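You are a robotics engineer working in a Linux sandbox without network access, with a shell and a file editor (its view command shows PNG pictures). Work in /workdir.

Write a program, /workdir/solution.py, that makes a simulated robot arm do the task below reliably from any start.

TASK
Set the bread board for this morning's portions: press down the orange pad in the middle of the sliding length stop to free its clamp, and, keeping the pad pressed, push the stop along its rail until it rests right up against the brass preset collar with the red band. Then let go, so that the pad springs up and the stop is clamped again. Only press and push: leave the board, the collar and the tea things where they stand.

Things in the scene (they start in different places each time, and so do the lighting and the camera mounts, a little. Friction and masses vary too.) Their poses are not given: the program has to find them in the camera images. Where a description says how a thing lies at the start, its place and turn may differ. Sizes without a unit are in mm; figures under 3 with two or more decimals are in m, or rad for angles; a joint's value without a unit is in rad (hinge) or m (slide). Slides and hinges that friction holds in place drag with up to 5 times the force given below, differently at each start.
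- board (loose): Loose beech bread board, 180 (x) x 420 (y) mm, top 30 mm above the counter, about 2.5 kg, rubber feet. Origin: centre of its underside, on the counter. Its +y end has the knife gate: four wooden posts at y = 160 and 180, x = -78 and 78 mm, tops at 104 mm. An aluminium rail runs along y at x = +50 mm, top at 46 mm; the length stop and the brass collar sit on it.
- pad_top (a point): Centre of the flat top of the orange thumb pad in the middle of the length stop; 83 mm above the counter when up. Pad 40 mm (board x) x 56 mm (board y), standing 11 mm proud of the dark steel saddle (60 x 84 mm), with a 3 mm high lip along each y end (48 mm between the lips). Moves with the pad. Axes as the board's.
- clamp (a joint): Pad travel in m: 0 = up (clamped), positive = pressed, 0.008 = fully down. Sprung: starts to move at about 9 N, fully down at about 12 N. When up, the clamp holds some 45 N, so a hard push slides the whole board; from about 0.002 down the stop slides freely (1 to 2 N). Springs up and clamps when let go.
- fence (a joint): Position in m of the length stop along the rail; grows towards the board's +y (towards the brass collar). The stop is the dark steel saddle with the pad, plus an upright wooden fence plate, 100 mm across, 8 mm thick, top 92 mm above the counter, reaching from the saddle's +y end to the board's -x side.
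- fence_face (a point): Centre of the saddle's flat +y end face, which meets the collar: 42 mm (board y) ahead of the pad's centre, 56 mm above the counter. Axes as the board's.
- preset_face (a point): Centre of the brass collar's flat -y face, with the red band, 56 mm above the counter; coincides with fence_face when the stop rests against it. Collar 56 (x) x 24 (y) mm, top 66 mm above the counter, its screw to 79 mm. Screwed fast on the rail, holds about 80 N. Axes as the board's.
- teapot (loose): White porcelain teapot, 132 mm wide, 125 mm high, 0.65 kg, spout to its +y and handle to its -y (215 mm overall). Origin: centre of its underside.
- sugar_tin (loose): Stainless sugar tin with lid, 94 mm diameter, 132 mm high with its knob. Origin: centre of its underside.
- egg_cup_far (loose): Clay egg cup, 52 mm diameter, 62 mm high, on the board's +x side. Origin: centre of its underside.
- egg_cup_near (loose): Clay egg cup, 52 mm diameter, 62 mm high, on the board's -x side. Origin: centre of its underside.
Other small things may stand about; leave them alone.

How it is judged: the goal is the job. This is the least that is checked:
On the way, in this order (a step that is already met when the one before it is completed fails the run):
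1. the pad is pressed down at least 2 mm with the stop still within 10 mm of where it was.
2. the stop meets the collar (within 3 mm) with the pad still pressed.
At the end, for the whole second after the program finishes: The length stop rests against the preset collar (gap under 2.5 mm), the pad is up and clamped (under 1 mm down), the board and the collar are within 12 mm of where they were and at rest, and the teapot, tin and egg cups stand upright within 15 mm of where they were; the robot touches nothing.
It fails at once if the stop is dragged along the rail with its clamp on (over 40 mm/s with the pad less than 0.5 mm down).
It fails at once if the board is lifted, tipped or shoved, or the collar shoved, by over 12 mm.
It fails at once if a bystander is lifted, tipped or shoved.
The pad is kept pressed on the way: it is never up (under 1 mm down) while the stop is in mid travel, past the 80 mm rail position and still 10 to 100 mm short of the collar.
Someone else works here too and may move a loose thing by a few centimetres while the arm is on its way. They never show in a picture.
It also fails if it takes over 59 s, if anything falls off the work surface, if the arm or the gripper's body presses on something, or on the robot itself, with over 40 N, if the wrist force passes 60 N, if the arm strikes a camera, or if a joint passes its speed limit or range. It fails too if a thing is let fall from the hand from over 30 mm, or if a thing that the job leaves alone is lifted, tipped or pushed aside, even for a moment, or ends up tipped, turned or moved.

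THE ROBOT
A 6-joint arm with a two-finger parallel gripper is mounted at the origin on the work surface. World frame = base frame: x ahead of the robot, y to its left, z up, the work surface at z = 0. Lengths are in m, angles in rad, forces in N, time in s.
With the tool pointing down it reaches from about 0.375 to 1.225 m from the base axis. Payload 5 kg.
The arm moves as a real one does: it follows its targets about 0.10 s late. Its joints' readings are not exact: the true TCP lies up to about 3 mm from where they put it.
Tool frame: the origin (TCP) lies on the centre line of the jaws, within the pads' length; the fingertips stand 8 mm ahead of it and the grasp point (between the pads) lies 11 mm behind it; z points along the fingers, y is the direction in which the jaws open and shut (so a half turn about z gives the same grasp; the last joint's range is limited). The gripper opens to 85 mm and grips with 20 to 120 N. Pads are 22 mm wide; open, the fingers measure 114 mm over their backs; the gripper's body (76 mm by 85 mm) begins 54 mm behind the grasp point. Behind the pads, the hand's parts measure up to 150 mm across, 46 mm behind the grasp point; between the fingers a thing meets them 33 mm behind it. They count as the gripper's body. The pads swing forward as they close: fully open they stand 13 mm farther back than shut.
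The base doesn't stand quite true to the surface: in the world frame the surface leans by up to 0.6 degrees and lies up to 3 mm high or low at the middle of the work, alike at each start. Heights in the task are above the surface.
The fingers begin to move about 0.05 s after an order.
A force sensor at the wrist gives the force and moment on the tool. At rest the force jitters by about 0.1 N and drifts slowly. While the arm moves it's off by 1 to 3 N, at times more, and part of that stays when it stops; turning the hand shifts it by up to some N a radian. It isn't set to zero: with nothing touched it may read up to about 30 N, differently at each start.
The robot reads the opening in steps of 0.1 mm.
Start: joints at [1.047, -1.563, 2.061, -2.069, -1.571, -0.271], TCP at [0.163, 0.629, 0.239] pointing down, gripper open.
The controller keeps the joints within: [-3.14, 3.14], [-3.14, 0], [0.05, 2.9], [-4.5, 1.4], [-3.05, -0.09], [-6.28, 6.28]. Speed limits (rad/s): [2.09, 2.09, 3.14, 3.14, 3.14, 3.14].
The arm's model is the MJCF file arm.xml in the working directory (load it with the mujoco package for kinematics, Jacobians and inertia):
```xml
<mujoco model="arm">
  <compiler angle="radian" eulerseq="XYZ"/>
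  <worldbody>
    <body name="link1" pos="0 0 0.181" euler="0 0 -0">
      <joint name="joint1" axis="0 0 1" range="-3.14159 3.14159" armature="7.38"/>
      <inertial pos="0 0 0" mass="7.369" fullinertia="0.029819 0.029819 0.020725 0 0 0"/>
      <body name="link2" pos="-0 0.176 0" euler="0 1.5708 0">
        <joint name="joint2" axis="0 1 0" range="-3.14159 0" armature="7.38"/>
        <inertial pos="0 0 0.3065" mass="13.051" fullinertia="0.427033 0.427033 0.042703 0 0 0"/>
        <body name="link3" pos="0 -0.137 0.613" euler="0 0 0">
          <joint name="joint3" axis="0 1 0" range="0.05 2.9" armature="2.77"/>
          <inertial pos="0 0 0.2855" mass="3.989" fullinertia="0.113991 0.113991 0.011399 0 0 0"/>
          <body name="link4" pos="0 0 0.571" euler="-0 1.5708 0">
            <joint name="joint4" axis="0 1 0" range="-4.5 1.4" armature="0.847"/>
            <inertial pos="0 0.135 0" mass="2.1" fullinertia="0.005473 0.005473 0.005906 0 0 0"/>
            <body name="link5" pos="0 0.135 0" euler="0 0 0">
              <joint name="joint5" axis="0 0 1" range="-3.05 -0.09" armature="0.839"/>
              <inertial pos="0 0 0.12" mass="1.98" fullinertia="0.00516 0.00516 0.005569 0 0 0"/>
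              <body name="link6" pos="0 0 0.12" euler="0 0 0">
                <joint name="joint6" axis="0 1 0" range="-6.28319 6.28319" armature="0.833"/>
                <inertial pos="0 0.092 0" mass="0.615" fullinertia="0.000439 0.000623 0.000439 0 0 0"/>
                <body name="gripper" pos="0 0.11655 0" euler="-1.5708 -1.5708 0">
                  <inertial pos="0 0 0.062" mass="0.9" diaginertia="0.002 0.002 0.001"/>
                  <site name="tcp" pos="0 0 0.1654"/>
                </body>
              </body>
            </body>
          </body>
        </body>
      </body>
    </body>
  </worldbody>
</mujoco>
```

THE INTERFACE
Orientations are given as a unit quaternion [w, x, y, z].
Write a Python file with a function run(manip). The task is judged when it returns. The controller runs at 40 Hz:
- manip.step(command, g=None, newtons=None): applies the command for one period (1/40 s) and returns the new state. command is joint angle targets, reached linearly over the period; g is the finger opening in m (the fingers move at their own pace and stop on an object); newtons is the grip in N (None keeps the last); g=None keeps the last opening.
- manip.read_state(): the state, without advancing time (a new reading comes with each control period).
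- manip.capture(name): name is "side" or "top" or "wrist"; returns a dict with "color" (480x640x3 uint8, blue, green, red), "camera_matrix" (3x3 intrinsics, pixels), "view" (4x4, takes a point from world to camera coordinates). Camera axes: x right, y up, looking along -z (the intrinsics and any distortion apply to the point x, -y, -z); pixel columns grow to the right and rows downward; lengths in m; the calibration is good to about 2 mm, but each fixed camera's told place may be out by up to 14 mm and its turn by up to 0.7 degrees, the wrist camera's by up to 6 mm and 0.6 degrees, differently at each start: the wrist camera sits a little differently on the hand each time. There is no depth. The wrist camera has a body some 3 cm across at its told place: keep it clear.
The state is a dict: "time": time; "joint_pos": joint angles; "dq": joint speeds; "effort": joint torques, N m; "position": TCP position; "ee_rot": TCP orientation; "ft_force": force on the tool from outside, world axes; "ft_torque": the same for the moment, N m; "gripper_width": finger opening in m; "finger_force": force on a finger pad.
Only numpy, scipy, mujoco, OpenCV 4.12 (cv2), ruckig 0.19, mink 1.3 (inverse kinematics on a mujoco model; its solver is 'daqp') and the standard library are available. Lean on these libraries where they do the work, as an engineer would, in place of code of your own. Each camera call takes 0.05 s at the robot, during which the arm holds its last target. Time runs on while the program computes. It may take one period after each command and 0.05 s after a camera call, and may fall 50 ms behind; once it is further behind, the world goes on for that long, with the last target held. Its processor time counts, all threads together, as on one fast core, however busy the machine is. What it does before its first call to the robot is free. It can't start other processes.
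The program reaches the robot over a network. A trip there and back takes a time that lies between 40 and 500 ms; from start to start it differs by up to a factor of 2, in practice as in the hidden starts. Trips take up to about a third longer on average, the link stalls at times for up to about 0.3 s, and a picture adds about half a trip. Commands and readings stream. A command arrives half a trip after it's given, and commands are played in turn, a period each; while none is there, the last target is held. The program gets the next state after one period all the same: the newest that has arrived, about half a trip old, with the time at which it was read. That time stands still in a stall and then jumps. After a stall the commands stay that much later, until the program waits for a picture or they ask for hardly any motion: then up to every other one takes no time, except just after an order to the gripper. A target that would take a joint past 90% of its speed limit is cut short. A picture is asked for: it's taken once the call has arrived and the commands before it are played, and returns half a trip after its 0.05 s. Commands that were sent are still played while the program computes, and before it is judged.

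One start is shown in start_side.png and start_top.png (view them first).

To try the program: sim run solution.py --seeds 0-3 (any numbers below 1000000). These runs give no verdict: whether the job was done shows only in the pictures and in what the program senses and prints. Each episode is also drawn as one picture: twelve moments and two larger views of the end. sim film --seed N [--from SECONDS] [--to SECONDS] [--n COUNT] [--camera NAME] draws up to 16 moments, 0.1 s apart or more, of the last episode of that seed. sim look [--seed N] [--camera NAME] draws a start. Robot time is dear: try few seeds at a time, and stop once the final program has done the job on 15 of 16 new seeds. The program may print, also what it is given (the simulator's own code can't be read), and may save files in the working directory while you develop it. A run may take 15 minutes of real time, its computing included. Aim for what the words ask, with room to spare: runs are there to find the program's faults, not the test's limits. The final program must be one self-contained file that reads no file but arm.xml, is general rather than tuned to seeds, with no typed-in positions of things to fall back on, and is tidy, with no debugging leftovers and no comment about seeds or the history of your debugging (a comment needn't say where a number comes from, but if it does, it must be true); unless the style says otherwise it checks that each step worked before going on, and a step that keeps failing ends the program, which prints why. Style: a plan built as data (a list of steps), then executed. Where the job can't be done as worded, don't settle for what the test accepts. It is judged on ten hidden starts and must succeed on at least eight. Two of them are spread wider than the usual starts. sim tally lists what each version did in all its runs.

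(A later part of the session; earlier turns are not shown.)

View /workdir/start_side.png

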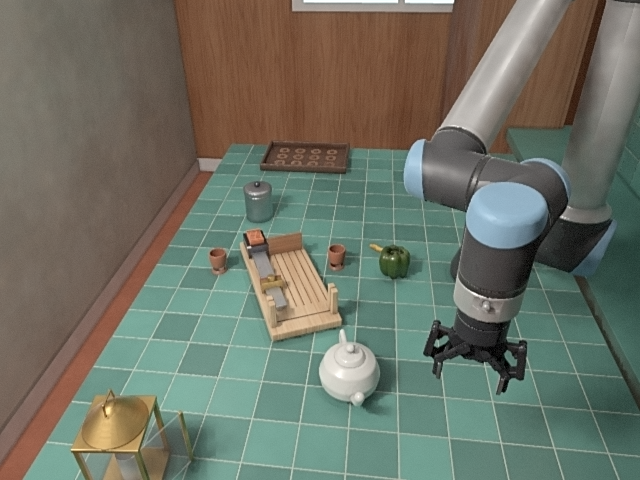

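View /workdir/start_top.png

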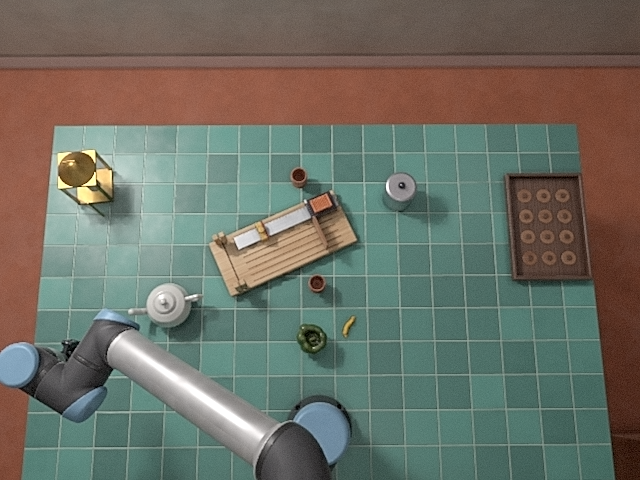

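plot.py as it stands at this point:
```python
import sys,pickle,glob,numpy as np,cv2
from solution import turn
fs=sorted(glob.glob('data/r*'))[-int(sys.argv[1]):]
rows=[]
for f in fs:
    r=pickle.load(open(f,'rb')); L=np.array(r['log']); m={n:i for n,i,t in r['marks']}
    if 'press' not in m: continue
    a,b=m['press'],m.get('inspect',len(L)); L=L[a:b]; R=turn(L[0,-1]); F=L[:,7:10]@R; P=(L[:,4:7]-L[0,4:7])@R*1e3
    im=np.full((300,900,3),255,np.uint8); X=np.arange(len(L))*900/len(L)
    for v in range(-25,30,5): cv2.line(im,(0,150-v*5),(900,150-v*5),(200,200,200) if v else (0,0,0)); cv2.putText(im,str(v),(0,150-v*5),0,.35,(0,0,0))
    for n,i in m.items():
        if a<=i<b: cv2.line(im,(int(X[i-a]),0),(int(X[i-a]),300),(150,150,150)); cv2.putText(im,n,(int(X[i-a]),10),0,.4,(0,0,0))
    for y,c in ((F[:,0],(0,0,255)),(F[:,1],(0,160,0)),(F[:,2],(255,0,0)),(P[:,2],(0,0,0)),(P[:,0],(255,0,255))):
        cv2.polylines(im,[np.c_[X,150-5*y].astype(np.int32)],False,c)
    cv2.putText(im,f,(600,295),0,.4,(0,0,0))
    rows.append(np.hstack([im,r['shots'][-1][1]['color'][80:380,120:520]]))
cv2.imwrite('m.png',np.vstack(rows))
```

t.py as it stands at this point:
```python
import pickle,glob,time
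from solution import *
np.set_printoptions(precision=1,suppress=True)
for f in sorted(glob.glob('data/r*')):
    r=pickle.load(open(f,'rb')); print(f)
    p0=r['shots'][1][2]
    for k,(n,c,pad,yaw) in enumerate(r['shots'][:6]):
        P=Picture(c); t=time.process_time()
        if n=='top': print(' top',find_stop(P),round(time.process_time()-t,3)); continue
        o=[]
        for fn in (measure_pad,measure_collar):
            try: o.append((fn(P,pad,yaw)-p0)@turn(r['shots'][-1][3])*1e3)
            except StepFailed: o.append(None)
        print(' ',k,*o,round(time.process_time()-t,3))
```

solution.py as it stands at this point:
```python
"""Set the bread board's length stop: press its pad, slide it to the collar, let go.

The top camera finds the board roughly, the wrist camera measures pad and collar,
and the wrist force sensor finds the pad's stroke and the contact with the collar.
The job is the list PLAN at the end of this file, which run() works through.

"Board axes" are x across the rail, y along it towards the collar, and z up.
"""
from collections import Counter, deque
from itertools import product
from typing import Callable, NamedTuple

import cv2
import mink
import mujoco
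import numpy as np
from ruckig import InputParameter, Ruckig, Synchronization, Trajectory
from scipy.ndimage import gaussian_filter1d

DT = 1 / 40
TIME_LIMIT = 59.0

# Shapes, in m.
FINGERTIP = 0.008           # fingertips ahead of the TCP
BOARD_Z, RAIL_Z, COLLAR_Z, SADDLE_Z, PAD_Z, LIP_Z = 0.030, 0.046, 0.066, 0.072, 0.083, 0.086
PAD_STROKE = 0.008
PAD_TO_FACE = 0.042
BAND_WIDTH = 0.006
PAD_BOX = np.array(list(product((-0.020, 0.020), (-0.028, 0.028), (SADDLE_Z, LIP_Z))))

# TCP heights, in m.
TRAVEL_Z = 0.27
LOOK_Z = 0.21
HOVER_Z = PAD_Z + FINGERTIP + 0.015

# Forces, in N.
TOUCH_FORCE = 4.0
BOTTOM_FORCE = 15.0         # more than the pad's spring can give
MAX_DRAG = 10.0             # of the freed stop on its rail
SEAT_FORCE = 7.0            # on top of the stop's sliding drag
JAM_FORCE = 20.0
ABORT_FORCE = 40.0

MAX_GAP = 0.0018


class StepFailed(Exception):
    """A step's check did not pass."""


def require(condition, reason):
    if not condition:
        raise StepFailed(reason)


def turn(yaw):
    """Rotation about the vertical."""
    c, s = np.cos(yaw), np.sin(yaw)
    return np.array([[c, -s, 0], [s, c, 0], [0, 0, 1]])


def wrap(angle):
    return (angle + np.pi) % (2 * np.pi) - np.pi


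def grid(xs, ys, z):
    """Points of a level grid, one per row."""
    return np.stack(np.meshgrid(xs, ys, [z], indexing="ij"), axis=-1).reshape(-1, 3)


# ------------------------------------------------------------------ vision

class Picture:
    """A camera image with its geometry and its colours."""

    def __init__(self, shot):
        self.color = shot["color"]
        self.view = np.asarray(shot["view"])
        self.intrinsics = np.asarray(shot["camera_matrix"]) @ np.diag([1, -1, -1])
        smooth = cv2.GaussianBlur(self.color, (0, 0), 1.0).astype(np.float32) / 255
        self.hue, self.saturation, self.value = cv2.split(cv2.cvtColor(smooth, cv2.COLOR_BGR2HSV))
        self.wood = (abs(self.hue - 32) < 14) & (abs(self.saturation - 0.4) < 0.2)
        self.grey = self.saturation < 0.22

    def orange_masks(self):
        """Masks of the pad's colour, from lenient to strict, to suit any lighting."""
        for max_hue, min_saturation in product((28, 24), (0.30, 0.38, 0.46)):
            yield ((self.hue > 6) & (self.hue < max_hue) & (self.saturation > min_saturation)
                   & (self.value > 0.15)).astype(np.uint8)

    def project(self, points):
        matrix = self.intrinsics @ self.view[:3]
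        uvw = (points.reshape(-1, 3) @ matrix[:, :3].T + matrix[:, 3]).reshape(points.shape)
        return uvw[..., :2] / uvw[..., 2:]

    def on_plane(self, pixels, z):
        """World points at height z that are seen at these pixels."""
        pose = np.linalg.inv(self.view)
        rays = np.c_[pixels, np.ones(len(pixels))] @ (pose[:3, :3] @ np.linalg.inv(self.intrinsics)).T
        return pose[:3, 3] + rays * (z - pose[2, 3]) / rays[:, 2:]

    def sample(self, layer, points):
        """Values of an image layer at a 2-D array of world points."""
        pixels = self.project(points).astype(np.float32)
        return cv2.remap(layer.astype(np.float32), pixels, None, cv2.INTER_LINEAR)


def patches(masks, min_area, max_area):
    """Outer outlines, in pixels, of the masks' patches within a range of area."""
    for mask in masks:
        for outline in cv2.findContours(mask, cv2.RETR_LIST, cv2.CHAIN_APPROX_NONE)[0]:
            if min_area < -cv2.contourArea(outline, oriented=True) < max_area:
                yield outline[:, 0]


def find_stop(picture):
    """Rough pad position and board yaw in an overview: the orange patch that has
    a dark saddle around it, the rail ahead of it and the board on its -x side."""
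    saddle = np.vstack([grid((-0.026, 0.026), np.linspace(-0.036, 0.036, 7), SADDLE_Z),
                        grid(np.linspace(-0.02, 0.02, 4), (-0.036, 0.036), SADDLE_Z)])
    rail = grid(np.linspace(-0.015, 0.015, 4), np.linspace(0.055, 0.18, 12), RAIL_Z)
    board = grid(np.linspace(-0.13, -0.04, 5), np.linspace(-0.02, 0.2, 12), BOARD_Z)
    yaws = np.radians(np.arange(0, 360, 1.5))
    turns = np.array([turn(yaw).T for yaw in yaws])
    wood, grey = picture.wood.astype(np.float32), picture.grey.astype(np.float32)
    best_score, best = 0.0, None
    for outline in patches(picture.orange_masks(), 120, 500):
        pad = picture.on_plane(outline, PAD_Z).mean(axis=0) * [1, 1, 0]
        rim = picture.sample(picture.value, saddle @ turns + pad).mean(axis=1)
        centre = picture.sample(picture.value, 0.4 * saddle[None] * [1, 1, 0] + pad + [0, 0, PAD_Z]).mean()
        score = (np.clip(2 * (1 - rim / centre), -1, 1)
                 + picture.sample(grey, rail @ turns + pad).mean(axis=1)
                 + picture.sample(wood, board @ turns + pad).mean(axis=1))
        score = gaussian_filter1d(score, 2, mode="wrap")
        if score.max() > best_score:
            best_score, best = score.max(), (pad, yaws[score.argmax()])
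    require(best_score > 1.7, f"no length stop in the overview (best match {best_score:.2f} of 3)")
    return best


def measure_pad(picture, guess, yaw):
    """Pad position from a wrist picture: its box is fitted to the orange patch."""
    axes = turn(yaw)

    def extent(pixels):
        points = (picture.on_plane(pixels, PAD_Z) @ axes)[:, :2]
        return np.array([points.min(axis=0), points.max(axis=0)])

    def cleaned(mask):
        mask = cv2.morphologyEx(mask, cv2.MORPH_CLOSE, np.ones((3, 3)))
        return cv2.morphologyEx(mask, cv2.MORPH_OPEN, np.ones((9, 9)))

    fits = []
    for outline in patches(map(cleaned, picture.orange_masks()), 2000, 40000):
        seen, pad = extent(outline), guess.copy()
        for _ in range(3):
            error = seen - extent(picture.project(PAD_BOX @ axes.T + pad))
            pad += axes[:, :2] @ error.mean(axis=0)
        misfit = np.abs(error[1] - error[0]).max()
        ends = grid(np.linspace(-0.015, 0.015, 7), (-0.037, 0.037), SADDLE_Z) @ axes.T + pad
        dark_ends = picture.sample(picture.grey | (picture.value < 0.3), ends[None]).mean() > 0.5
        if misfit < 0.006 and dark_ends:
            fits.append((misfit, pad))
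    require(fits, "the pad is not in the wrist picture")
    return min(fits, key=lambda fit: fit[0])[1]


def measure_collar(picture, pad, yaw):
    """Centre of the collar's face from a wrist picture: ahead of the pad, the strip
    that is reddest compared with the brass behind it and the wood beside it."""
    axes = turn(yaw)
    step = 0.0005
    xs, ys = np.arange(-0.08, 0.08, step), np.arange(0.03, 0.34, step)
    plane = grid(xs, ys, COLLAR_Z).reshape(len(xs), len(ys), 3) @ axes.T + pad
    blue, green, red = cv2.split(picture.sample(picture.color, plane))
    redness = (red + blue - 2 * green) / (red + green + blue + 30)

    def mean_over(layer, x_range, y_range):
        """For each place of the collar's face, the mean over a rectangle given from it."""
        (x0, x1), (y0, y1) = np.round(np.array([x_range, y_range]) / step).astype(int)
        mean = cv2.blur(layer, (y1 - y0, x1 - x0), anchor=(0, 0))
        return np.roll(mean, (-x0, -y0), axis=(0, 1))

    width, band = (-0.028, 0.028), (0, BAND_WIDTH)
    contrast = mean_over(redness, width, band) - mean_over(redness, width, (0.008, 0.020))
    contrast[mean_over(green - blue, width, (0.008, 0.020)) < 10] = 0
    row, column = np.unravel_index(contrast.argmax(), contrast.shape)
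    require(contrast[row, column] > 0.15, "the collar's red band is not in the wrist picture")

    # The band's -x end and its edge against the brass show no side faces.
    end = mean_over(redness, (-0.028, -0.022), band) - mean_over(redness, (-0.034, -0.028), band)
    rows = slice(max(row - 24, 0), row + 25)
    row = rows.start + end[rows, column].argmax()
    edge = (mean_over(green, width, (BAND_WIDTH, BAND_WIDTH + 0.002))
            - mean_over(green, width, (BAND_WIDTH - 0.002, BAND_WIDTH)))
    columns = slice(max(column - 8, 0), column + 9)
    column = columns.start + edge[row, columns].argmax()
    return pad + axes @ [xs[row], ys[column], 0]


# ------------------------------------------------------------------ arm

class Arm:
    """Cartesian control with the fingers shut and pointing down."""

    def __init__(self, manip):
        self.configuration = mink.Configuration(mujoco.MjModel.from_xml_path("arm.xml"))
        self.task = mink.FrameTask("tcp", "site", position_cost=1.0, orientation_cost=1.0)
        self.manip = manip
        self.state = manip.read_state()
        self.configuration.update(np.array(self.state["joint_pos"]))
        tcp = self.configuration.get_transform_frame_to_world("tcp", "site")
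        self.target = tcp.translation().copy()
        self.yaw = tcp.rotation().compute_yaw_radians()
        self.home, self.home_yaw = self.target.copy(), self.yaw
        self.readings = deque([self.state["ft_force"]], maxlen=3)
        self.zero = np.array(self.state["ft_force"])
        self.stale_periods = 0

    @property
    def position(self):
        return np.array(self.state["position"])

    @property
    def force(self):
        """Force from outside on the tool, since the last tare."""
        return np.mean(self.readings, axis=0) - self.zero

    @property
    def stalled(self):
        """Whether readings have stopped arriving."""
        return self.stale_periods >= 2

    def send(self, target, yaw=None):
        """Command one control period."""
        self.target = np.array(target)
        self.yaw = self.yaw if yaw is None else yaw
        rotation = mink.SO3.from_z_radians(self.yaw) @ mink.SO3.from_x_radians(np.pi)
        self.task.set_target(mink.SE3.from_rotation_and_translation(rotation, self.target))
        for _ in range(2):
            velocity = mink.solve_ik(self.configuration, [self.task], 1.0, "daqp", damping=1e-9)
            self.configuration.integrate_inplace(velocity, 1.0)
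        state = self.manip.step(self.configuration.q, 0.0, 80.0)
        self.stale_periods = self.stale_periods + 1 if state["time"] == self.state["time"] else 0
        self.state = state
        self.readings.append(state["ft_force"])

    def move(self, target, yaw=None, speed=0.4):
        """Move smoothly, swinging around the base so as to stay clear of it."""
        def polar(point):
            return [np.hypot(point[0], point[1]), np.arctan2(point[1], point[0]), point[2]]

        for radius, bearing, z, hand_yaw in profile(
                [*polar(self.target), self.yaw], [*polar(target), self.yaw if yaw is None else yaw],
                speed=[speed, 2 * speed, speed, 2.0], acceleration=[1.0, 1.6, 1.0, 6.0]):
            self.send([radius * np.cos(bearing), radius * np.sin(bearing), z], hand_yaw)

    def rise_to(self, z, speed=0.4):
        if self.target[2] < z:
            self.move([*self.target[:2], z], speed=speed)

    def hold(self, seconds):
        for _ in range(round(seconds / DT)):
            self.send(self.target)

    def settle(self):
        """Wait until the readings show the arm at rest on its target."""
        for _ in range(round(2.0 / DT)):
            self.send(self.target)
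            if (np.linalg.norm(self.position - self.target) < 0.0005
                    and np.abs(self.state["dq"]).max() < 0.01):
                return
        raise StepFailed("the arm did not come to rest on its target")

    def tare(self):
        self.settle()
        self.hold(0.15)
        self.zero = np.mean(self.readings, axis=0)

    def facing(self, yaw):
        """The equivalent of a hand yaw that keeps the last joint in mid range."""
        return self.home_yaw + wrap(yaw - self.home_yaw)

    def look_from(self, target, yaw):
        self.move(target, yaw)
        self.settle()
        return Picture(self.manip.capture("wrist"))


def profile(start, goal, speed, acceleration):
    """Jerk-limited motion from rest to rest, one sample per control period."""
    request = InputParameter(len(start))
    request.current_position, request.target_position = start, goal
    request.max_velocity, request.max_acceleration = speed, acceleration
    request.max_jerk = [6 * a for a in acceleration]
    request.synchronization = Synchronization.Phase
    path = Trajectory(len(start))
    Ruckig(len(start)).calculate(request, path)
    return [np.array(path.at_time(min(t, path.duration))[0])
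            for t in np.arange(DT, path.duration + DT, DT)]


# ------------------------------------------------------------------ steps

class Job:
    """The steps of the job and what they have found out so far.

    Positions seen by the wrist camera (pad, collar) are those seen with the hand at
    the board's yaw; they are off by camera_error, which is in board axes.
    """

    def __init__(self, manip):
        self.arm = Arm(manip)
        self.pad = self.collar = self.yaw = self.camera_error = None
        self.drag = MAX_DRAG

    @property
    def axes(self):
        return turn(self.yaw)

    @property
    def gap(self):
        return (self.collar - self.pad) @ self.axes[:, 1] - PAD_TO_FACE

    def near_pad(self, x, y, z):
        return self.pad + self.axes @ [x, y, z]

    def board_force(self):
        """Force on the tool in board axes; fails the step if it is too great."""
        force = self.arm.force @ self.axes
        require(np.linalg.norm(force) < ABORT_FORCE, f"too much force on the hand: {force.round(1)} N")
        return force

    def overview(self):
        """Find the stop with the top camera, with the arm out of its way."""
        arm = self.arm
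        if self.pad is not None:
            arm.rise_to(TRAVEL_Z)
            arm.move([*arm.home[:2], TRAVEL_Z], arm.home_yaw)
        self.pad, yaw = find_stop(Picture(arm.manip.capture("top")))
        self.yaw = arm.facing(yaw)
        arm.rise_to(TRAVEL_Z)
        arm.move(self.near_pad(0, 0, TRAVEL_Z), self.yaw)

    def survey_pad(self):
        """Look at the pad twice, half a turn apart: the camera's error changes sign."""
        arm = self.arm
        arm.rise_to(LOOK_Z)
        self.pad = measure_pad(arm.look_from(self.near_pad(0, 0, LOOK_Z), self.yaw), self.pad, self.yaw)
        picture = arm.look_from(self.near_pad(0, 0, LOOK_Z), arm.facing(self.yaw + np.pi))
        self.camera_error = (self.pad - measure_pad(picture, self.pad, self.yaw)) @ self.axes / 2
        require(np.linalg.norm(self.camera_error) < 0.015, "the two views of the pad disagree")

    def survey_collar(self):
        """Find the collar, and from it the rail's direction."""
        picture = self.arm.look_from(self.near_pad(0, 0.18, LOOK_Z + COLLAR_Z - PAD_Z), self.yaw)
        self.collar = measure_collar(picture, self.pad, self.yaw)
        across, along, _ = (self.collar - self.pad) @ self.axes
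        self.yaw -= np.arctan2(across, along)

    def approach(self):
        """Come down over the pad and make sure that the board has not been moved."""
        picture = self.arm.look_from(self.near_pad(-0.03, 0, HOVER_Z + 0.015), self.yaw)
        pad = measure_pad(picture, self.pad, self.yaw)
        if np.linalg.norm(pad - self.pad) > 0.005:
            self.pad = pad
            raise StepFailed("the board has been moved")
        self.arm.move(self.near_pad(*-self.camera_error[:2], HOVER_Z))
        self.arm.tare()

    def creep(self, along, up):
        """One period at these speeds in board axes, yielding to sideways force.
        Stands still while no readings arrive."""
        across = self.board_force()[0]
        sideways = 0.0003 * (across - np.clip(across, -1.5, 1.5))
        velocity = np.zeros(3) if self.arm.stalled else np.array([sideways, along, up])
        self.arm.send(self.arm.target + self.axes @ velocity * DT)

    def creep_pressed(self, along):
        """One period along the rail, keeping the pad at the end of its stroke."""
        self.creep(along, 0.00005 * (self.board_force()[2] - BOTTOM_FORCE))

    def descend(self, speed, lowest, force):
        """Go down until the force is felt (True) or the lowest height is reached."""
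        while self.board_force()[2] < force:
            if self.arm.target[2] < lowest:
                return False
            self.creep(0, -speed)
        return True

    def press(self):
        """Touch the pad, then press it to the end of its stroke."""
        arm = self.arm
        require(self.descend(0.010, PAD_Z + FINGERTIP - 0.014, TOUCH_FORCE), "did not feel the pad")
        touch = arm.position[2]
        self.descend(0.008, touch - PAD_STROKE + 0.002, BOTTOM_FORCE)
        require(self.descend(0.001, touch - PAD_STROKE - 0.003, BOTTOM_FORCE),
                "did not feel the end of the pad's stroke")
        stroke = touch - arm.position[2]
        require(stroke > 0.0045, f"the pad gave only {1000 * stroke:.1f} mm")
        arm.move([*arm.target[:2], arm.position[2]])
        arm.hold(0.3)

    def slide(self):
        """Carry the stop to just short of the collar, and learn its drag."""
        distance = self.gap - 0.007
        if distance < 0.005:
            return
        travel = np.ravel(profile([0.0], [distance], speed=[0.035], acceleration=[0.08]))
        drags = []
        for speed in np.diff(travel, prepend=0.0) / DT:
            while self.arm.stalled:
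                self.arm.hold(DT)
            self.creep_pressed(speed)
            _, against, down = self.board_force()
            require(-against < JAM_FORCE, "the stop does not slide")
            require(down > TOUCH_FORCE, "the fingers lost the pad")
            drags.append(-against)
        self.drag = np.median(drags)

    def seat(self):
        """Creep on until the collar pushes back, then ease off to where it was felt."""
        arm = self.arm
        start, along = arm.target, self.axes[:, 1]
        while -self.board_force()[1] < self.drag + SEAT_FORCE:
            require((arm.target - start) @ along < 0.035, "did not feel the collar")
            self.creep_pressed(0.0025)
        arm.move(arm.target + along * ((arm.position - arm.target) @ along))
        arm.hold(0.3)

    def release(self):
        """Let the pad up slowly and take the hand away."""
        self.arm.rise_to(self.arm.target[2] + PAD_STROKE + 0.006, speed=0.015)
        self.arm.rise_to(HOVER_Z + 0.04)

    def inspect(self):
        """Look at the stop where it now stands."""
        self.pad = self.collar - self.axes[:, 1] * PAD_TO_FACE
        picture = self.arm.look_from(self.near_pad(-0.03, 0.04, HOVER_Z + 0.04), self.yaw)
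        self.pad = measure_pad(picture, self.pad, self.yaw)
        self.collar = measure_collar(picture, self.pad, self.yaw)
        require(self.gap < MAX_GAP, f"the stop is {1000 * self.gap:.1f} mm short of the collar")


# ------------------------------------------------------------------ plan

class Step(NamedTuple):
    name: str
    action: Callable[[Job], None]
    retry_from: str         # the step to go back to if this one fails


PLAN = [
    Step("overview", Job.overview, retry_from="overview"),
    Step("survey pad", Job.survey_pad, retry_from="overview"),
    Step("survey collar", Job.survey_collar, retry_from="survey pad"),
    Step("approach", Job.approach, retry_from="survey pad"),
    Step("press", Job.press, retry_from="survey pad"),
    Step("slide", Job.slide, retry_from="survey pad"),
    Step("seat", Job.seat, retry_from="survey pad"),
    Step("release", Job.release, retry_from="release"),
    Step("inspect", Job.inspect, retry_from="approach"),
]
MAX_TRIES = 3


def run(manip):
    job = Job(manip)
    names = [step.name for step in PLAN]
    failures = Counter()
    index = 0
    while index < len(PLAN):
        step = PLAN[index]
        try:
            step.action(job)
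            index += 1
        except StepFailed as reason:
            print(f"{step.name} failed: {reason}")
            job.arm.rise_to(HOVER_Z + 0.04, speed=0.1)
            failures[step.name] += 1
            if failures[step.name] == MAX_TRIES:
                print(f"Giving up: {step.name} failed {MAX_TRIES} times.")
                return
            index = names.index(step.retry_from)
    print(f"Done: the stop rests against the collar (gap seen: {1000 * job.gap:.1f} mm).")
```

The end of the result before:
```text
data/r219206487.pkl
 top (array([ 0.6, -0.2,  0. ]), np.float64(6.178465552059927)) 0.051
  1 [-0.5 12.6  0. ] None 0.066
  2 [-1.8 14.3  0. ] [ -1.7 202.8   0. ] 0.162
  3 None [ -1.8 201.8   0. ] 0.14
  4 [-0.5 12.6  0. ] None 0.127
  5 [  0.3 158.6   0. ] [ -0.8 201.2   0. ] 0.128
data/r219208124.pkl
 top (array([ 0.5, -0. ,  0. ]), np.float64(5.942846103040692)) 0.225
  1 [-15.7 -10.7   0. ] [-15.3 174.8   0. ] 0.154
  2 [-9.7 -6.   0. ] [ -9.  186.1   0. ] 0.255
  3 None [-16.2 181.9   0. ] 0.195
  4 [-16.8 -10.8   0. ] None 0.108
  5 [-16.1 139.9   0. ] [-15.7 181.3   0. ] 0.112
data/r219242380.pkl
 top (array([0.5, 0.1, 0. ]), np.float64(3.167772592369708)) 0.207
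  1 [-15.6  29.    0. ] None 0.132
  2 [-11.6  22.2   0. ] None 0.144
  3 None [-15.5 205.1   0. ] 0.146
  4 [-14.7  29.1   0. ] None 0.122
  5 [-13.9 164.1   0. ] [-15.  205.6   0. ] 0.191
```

```bash
cd /workdir; cat solution.py wrap.py > dev.py; sim run dev.py --seeds 4-9 | grep -v drawn; python plot.py 6
```

View /workdir/m.png

```text
seed 4: ran (38.27 s)
  peaks (forces smoothed over 0.04 s; joint_speed as a share of its limit): {'wrist_N': 21.36, 'joint_speed': 0.69}
  printed:
    approach failed: the pad is not in the wrist picture
    pad [ 0.583 -0.112  0.   ] yaw -0.342 gap 116.0 camerr [ 2.7 -1.3  0. ]
    Done: the stop rests against the collar (gap seen: -1.5 mm).
    overview@0.0 survey pad@3.3 survey collar@7.1 approach@9.9 survey pad@12.2 survey collar@16.5 approach@19.2 press@22.0 slide@26.6 seat@30.4 release@33.8 inspect@35.7
    data/r219408195.pkl
seed 5: ran (31.08 s, 0.11 s of it while the program computed)
  peaks (forces smoothed over 0.04 s; joint_speed as a share of its limit): {'wrist_N': 20.52, 'joint_speed': 0.69}
  printed:
    pad [ 0.615 -0.207  0.   ] yaw -0.344 gap 144.5 camerr [ 6.3 -3.2  0. ]
    Done: the stop rests against the collar (gap seen: -1.0 mm).
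    overview@0.0 survey pad@3.8 survey collar@7.7 approach@10.6 press@13.6 slide@18.4 seat@23.0 release@26.6 inspect@28.4
    data/r219396255.pkl
seed 6: ran (30.25 s)
  peaks (forces smoothed over 0.04 s; joint_speed as a share of its limit): {'wrist_N': 20.9, 'joint_speed': 0.69}
  printed:
    pad [ 0.604 -0.192  0.   ] yaw -0.609 gap 121.2 camerr [-1.3 -2.   0. ]
    Done: the stop rests against the collar (gap seen: 1.0 mm).
    overview@0.0 survey pad@3.5 survey collar@7.3 approach@9.9 press@12.9 slide@18.1 seat@22.1 release@26.0 inspect@27.7
    data/r219396808.pkl
seed 7: ran (31.19 s, 0.08 s of it while the program computed)
  peaks (forces smoothed over 0.04 s; joint_speed as a share of its limit): {'wrist_N': 27.07, 'joint_speed': 0.72}
  printed:
    pad [ 0.434 -0.058  0.   ] yaw -0.385 gap 180.6 camerr [0.  0.6 0. ]
    Done: the stop rests against the collar (gap seen: -0.0 mm).
    overview@0.0 survey pad@3.4 survey collar@7.2 approach@9.9 press@13.1 slide@17.6 seat@23.3 release@26.8 inspect@28.5
    data/r219396578.pkl
seed 8: ran (30.07 s, 0.07 s of it while the program computed)
  peaks (forces smoothed over 0.04 s; joint_speed as a share of its limit): {'wrist_N': 26.53, 'joint_speed': 0.71}
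  printed:
    pad [ 0.428 -0.093  0.   ] yaw -0.575 gap 103.1 camerr [-0.5  0.6  0. ]
    Done: the stop rests against the collar (gap seen: -0.0 mm).
    overview@0.0 survey pad@3.5 survey collar@7.5 approach@10.3 press@13.6 slide@18.1 seat@21.6 release@25.5 inspect@27.2
    data/r219446301.pkl
seed 9: ran (29.16 s)
  peaks (forces smoothed over 0.04 s; joint_speed as a share of its limit): {'wrist_N': 18.5, 'joint_speed': 0.69}
  printed:
    pad [ 0.602 -0.098  0.   ] yaw 0.134 gap 165.3 camerr [ 2.9 -3.7  0. ]
    Done: the stop rests against the collar (gap seen: 0.0 mm).
    overview@0.0 survey pad@3.2 survey collar@6.8 approach@9.3 press@12.0 slide@16.5 seat@21.8 release@25.1 inspect@26.8
    data/r219444519.pkl
6 run
```

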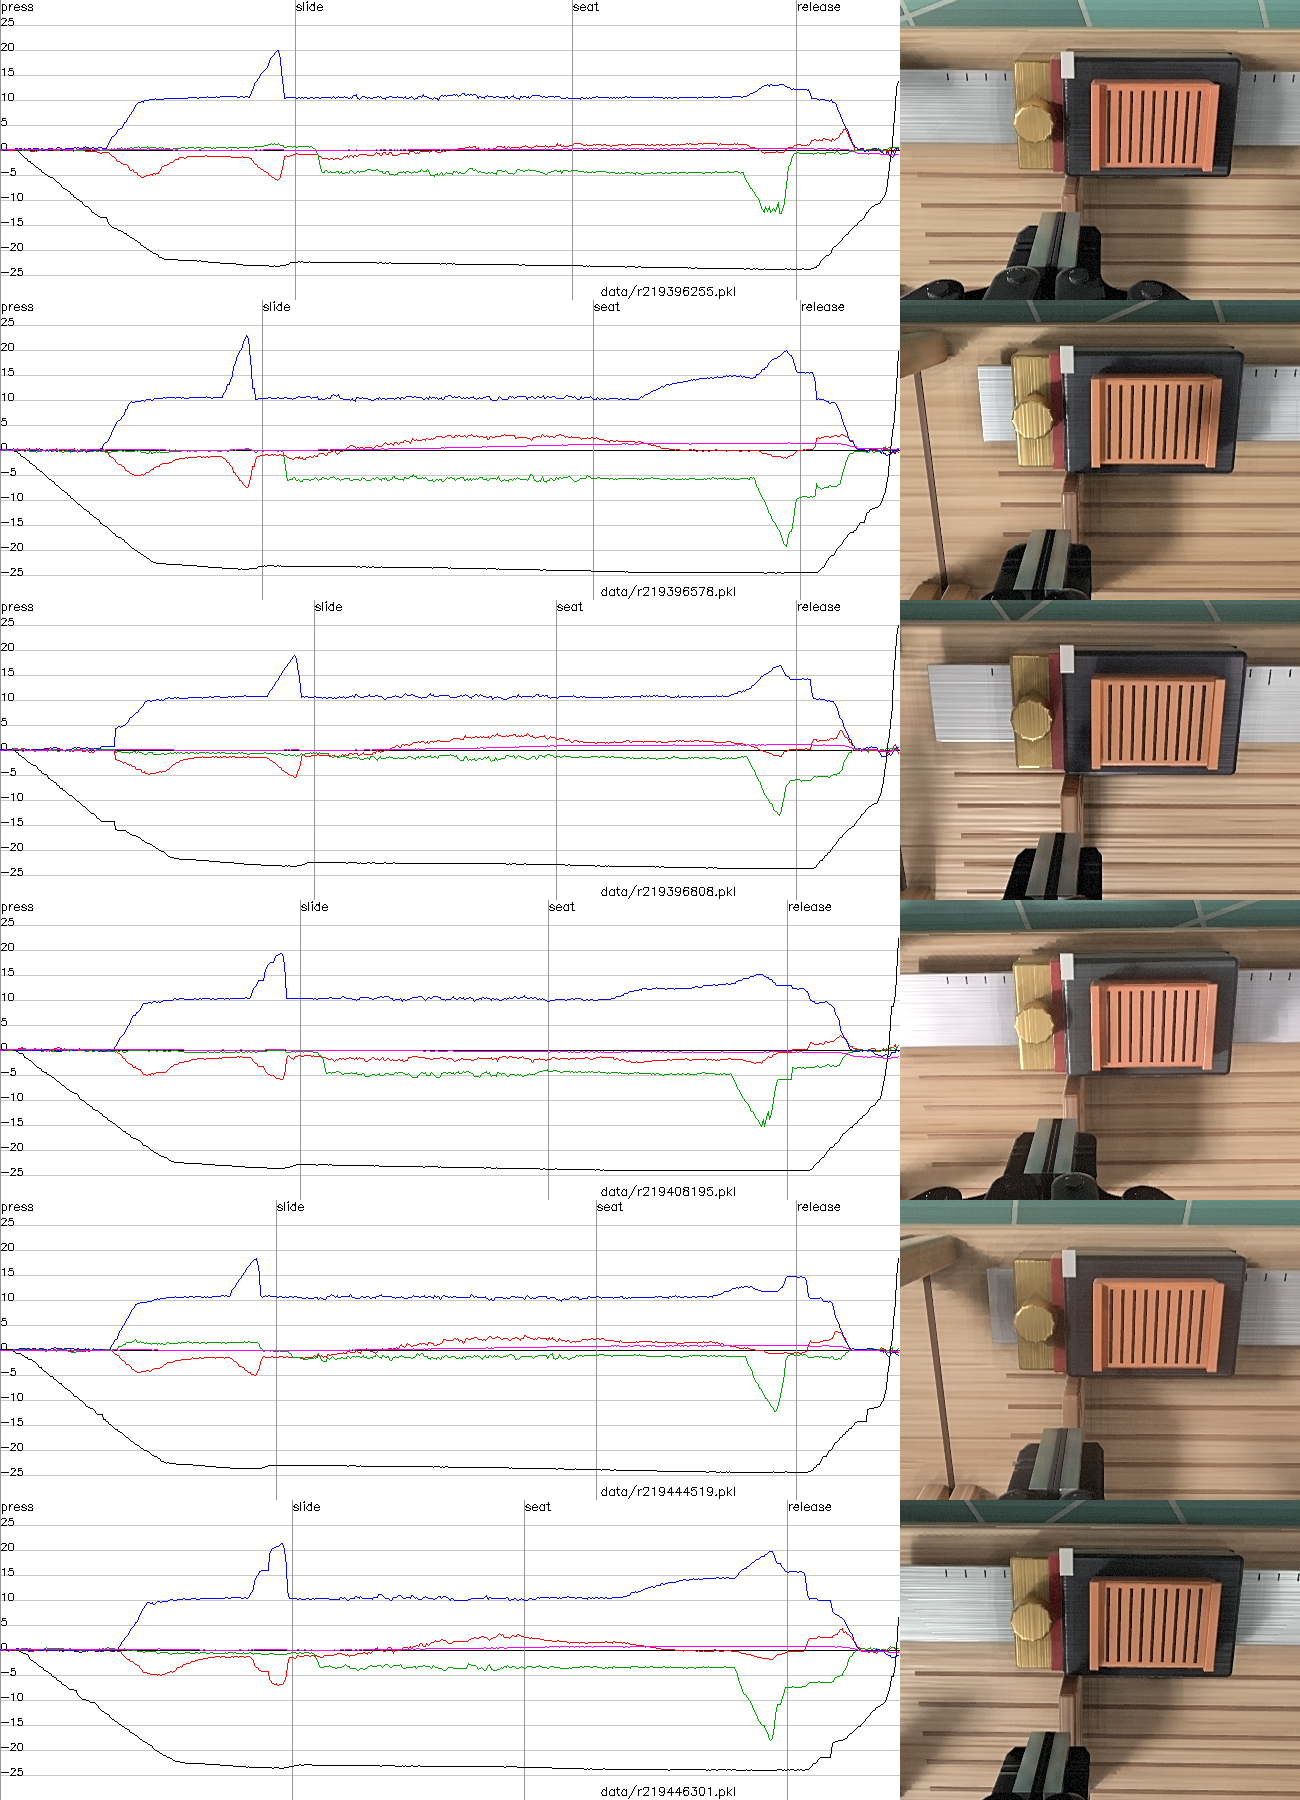

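```bash
cd /workdir; python - <<'E'
import pickle,glob,time
from solution import *
np.set_printoptions(precision=1,suppress=True)
r=pickle.load(open('data/r219408195.pkl','rb'))
I=[s[1]['color'] for s in r['shots']]
cv2.imwrite('m.png',np.vstack([np.hstack(I[k:k+3]) for k in (0,3,6)]))
for f in sorted(glob.glob('data/r*'))[3:]:
    r=pickle.load(open(f,'rb')); print(f)
    p0=r['shots'][1][2]
    for k,(n,c,pad,yaw) in enumerate(r['shots']):
        P=Picture(c)
        if n=='top': continue
        o=[]
        for fn in (measure_pad,measure_collar):
            try: o.append((fn(P,pad,yaw)-p0)@turn(r['shots'][-1][3])*1e3)
            except StepFailed: o.append(None)
        print(' ',k,*o,round(yaw,3))
E
```

View /workdir/m.png

```text
data/r219396255.pkl
  1 [13.3 -1.1  0. ] [ 14.2 181.9   0. ] -0.419
  2 [1.1 6.2 0. ] [  2.6 190.3   0. ] -0.419
  3 None [ 13.3 185.5   0. ] -0.419
  4 [12.1  0.5  0. ] None -0.344
  5 [ 13.4 144.6   0. ] [ 13.8 185.5   0. ] -0.344
data/r219396578.pkl
  1 [-3.2 -1.   0. ] None -0.419
  2 [-3.3 -2.1  0. ] None -0.419
  3 None [ -3.2 221.7   0. ] -0.419
  4 [-2.9 -0.1  0. ] None -0.385
  5 [ -0.7 179.5   0. ] [ -1.2 221.7   0. ] -0.385
data/r219396808.pkl
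  1 [-5.7  2.3  0. ] [ -7.2 169.    0. ] -0.654
  2 [-3.   6.2  0. ] [ -3.3 172.4   0. ] -0.654
  3 None [ -5.7 165.5   0. ] -0.654
  4 [-4.7  1.5  0. ] None -0.609
  5 [ -3.9 123.4   0. ] [ -4.2 166.5   0. ] -0.609
data/r219408195.pkl
  1 [19.9  4.5  0. ] [ 18.6 159.3   0. ] -0.393
  2 [14.6  7.1  0. ] [ 13.8 160.6   0. ] -0.393
  3 None [ 19.9 162.2   0. ] -0.393
  4 None None -0.342
  5 [20.3  4.5  0. ] [ 18.9 159.5   0. ] -0.342
  6 [14.8  7.1  0. ] [ 13.8 161.    0. ] -0.342
  7 None [ 20.3 162.5   0. ] -0.342
  8 [21.   4.5  0. ] None -0.342
  9 [ 20.1 121.4   0. ] [ 20.3 162.    0. ] -0.342
data/r219444519.pkl
  1 [-8.  -6.6  0. ] None 0.079
  2 [-13.4   1.2   0. ] None 0.079
  3 [-153.1   54.7    0. ] [ -8.  200.8   0. ] 0.079
  4 [-9.8 -5.1  0. ] None 0.134
  5 [ -8.3 158.3   0. ] [ -8.  200.3   0. ] 0.134
data/r219446301.pkl
  1 [-5.9  7.4  0. ] [ -4.3 153.2   0. ] -0.602
  2 [-5.   6.2  0. ] [ -1.8 152.8   0. ] -0.602
  3 None [ -5.9 152.5   0. ] -0.602
  4 [-6.1  7.9  0. ] None -0.575
  5 [ -5.5 111.4   0. ] [ -4.9 153.5   0. ] -0.575
```

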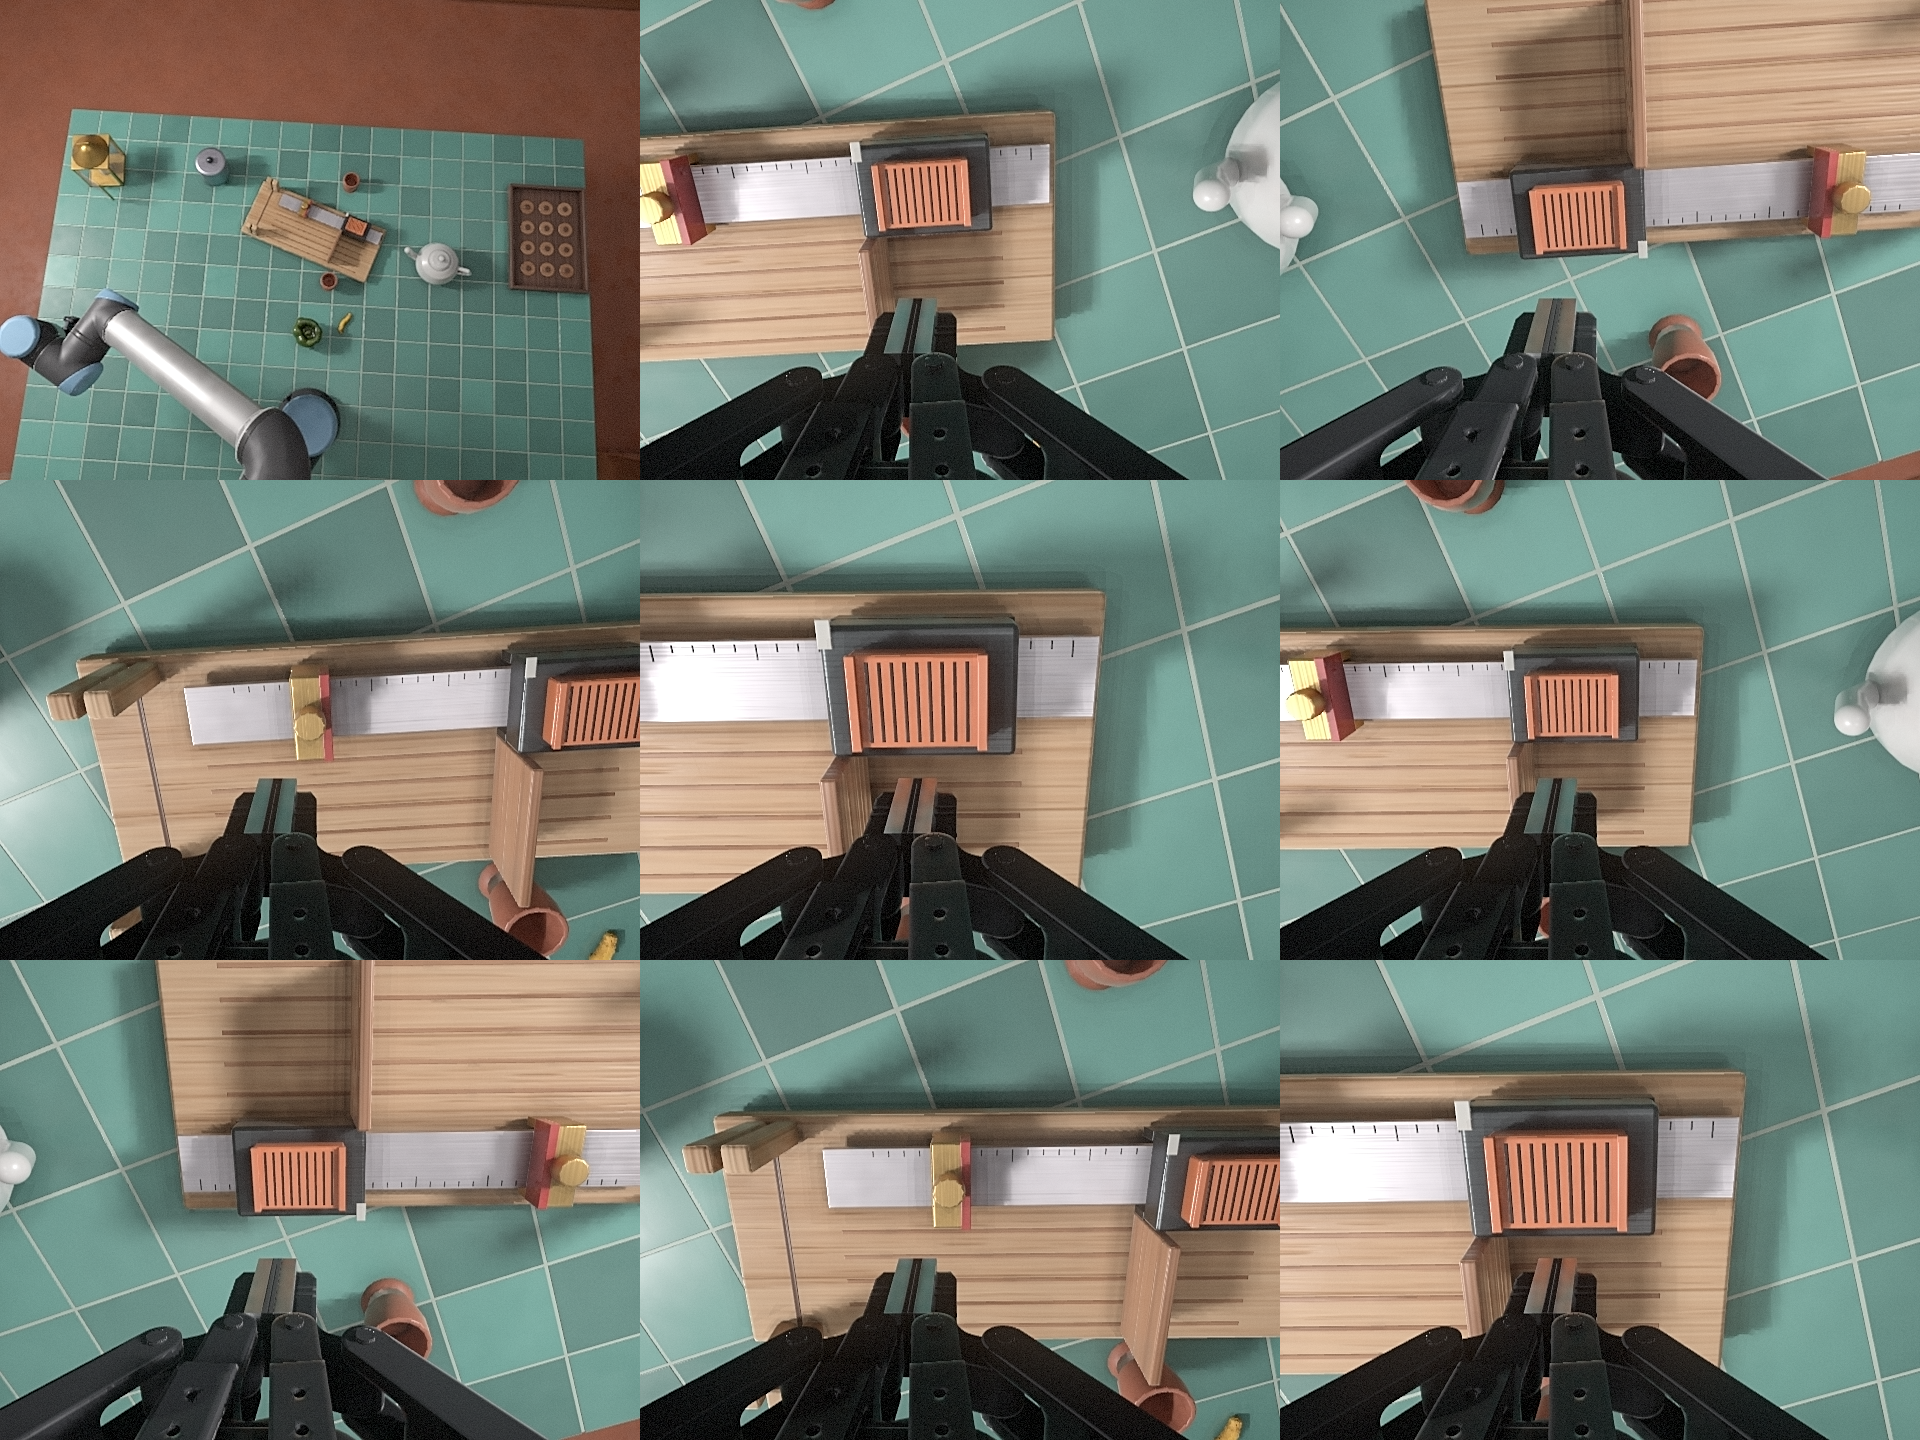

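```bash
cd /workdir; python - <<'E'
s=open('solution.py').read()
def between(a,b,new):
    global s
    i=s.index(a); j=s.index(b,i); s=s[:i]+new+s[j:]
def rep(a,b):
    global s
    assert s.count(a)==1,a
    s=s.replace(a,b)
between("def measure_pad","def measure_collar",'''def measure_pad(picture, guess, yaw):
    """Pad position from a wrist picture: the outline of its box is fitted to the
    orange patches near the guess, and the best fit is taken."""
    angles = yaw + np.radians(np.arange(0, 360, 30))
    directions = np.array([np.cos(angles), np.sin(angles), 0 * angles])

    def reach(pixels):
        return (picture.on_plane(pixels, PAD_Z) @ directions).max(axis=0)

    def misfit(pose, seen):
        return reach(picture.project(PAD_BOX @ turn(pose[2]).T + [pose[0], pose[1], 0])) - seen

    def cleaned(mask):
        mask = cv2.morphologyEx(mask, cv2.MORPH_CLOSE, np.ones((3, 3)))
        return cv2.morphologyEx(mask, cv2.MORPH_OPEN, np.ones((9, 9)))

    fits = []
    for outline in patches(map(cleaned, picture.orange_masks()), 2000, 40000):
        centre = picture.on_plane(outline, PAD_Z).mean(axis=0)[:2]
        if np.linalg.norm(centre - guess[:2]) < 0.09:
            fit = least_squares(misfit, [*centre, yaw], args=(reach(outline),), method="lm", max_nfev=30)
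            if abs(fit.x[2] - yaw) < 0.35:
                fits.append((fit.fun.std(), np.abs(fit.fun).max(), *fit.x[:2]))
    fits = [fit for fit in fits if fit[0] < 0.002 and fit[1] < 0.005]
    require(fits, "the pad is not in the wrist picture")
    return np.array([*min(fits)[2:], 0.0])


''')
rep("from scipy.ndimage import gaussian_filter1d\n","from scipy.ndimage import gaussian_filter1d\nfrom scipy.optimize import least_squares\n")
rep("arm.move(arm.target + along * ((arm.position - arm.target) @ along))","arm.move(arm.target + along * ((arm.position - arm.target) @ along) / 2)")
rep("then ease off to where it was felt.","then ease off but keep leaning on it.")
open('solution.py','w').write(s)
E
cat > t.py <<'E'
import pickle,glob,time,sys
import numpy as np
src=open('solution.py').read().replace("    fits = [fit for","    global FITS; FITS=sorted(fits)\n    fits = [fit for").replace("    require(contrast","    global CON; CON=contrast.max()\n    require(contrast").replace("    require(best_score","    global SC; SC=best_score\n    require(best_score")
exec(src)
np.set_printoptions(precision=1,suppress=True)
for f in sorted(glob.glob('data/r*'))[-int(sys.argv[1]):]:
    r=pickle.load(open(f,'rb')); p0=r['shots'][1][2]
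    for k,(n,c,pad,yaw) in enumerate(r['shots']):
        P=Picture(c); t=time.process_time()
        if n=='top': find_stop(P); print(f,'score',round(SC,2)); continue
        o=[]
        for fn in (measure_pad,measure_collar):
            try: o.append((fn(P,pad,yaw)-p0)@turn(r['shots'][-1][3])*1e3)
            except StepFailed: o.append(None)
        print(' ',k,*o,len(FITS),np.array(FITS[0][:2])*1e3 if FITS else '',round(float(CON),2),round(time.process_time()-t,2))
E
OPENBLAS_NUM_THREADS=1 python t.py 9
```

```text
data/r219206487.pkl score 2.91
  1 [-1.3 13.8  0. ] None 4 [0.9 1.8] 0.11 0.08
  2 [-1.7 14.2  0. ] [ -1.7 202.8   0. ] 7 [0.9 3.4] 0.22 0.14
  3 None [ -1.8 201.8   0. ] 7 [2.4 9. ] 0.21 0.1
  4 [-0.6 13.   0. ] None 4 [0.5 1.3] 0.11 0.08
  5 [  0.1 158.8   0. ] [ -0.8 201.2   0. ] 6 [0.6 1.6] 0.22 0.08
data/r219208124.pkl score 2.93
  1 [-17.6 -10.    0. ] [-15.3 174.8   0. ] 6 [0.8 1.4] 0.21 0.08
  2 [-9.3 -5.9  0. ] [ -9.  186.1   0. ] 7 [0.9 2.2] 0.24 0.06
  3 None [-16.2 181.9   0. ] 6 [2.6 7.8] 0.23 0.08
  4 [-17.  -10.3   0. ] None 6 [0.6 1.2] 0.1 0.07
  5 [-16.5 140.5   0. ] [-15.7 181.3   0. ] 6 [0.6 1.3] 0.24 0.07
data/r219242380.pkl score 2.78
  1 [-16.2  29.2   0. ] None 4 [0.7 1.9] 0.04 0.08
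  2 [-11.6  22.    0. ] None 6 [0.6 1.1] 0.13 0.07
  3 None [-15.5 205.1   0. ] 9 [2.5 9.7] 0.15 0.1
  4 [-15.5  29.    0. ] None 7 [0.7 1.7] 0.03 0.08
  5 [-14.2 163.7   0. ] [-15.  205.6   0. ] 7 [0.6 1.4] 0.16 0.09
  6 [-14.5 163.6   0. ] [-15.4 205.6   0. ] 7 [0.7 1.8] 0.19 0.08
  7 [-14.2 163.6   0. ] [-15.  205.6   0. ] 7 [0.6 1.3] 0.16 0.09
  8 [-14.5 163.6   0. ] [-15.4 205.6   0. ] 7 [0.7 1.7] 0.18 0.08
  9 [-14.1 163.6   0. ] [-15.  205.6   0. ] 6 [0.7 1.6] 0.16 0.07
data/r219396255.pkl score 2.96
  1 [12.2  0.4  0. ] [ 14.2 181.9   0. ] 6 [1.1 2.4] 0.15 0.06
  2 [2.2 5.9 0. ] [  2.6 190.3   0. ] 6 [1.1 2.2] 0.19 0.07
  3 None [ 13.3 185.5   0. ] 7 [1.9 6.5] 0.2 0.09
  4 [12.1  0.8  0. ] None 6 [0.6 1.5] 0.11 0.08
  5 [ 13.1 144.4   0. ] [ 13.8 185.5   0. ] 6 [0.4 1.2] 0.22 0.09
data/r219396578.pkl score 2.93
  1 [-3.4 -0.7  0. ] None 6 [0.7 2.1] 0.1 0.07
  2 [-1.7 -1.7  0. ] None 6 [0.8 1.6] 0.09 0.07
  3 None [ -3.2 221.7   0. ] 5 [2.7 8.8] 0.22 0.08
  4 [-3.9  0.3  0. ] None 8 [0.2 0.3] 0.1 0.08
  5 [ -0.9 179.5   0. ] [ -1.2 221.7   0. ] 6 [0.6 1.8] 0.24 0.08
data/r219396808.pkl score 2.8
  1 [-6.5  2.8  0. ] [ -7.2 169.    0. ] 5 [0.9 1.7] 0.22 0.08
  2 [-3.4  6.1  0. ] [ -3.3 172.4   0. ] 7 [1.  2.4] 0.23 0.06
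  3 None [ -5.7 165.5   0. ] 7 [3.3 9.6] 0.18 0.11
  4 [-6.1  2.6  0. ] None 7 [0.6 1.3] 0.09 0.08
  5 [ -4.3 123.2   0. ] [ -4.2 166.5   0. ] 8 [0.5 1.2] 0.22 0.07
data/r219408195.pkl score 2.7
  1 [19.9  5.1  0. ] [ 18.6 159.3   0. ] 6 [1.2 2.7] 0.22 0.07
  2 [15.3  7.2  0. ] [ 13.8 160.6   0. ] 8 [1.2 2.9] 0.21 0.08
  3 None [ 19.9 162.2   0. ] 5 [1.9 6.5] 0.17 0.08
  4 None None 7 [ 4.6 15.2] 0.1 0.11
  5 [20.1  5.2  0. ] [ 18.9 159.5   0. ] 5 [0.9 2.3] 0.23 0.08
  6 [15.2  7.2  0. ] [ 13.8 161.    0. ] 8 [0.8 2. ] 0.23 0.08
  7 None [ 20.3 162.5   0. ] 5 [2.1 7.2] 0.19 0.08
  8 [21.  5.  0.] None 9 [0.8 2.9] 0.1 0.14
  9 [ 20.1 121.5   0. ] [ 20.3 162.    0. ] 7 [0.9 2.2] 0.18 0.12
data/r219444519.pkl score 2.9
  1 [-10.1  -5.2   0. ] None 6 [0.5 1.1] 0.09 0.11
  2 [-12.   1.   0.] None 6 [0.7 1.9] 0.1 0.11
  3 None [ -8.  200.8   0. ] 6 [2.5 7.6] 0.17 0.15
  4 [-9.9 -5.   0. ] None 5 [1.1 2.2] 0.09 0.14
  5 [ -9.6 158.5   0. ] [ -8.  200.3   0. ] 6 [0.6 2.1] 0.17 0.13
data/r219446301.pkl score 2.74
  1 [-6.1  7.5  0. ] [ -4.3 153.2   0. ] 6 [0.6 1.5] 0.22 0.07
  2 [-3.3  6.6  0. ] [ -1.8 152.8   0. ] 6 [0.7 1.2] 0.26 0.08
  3 None [ -5.9 152.5   0. ] 7 [2.4 9.6] 0.25 0.12
  4 [-7.   8.6  0. ] None 7 [0.2 0.4] 0.1 0.08
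  5 [ -6.  111.3   0. ] [ -4.9 153.5   0. ] 6 [0.5 1.1] 0.26 0.1
```

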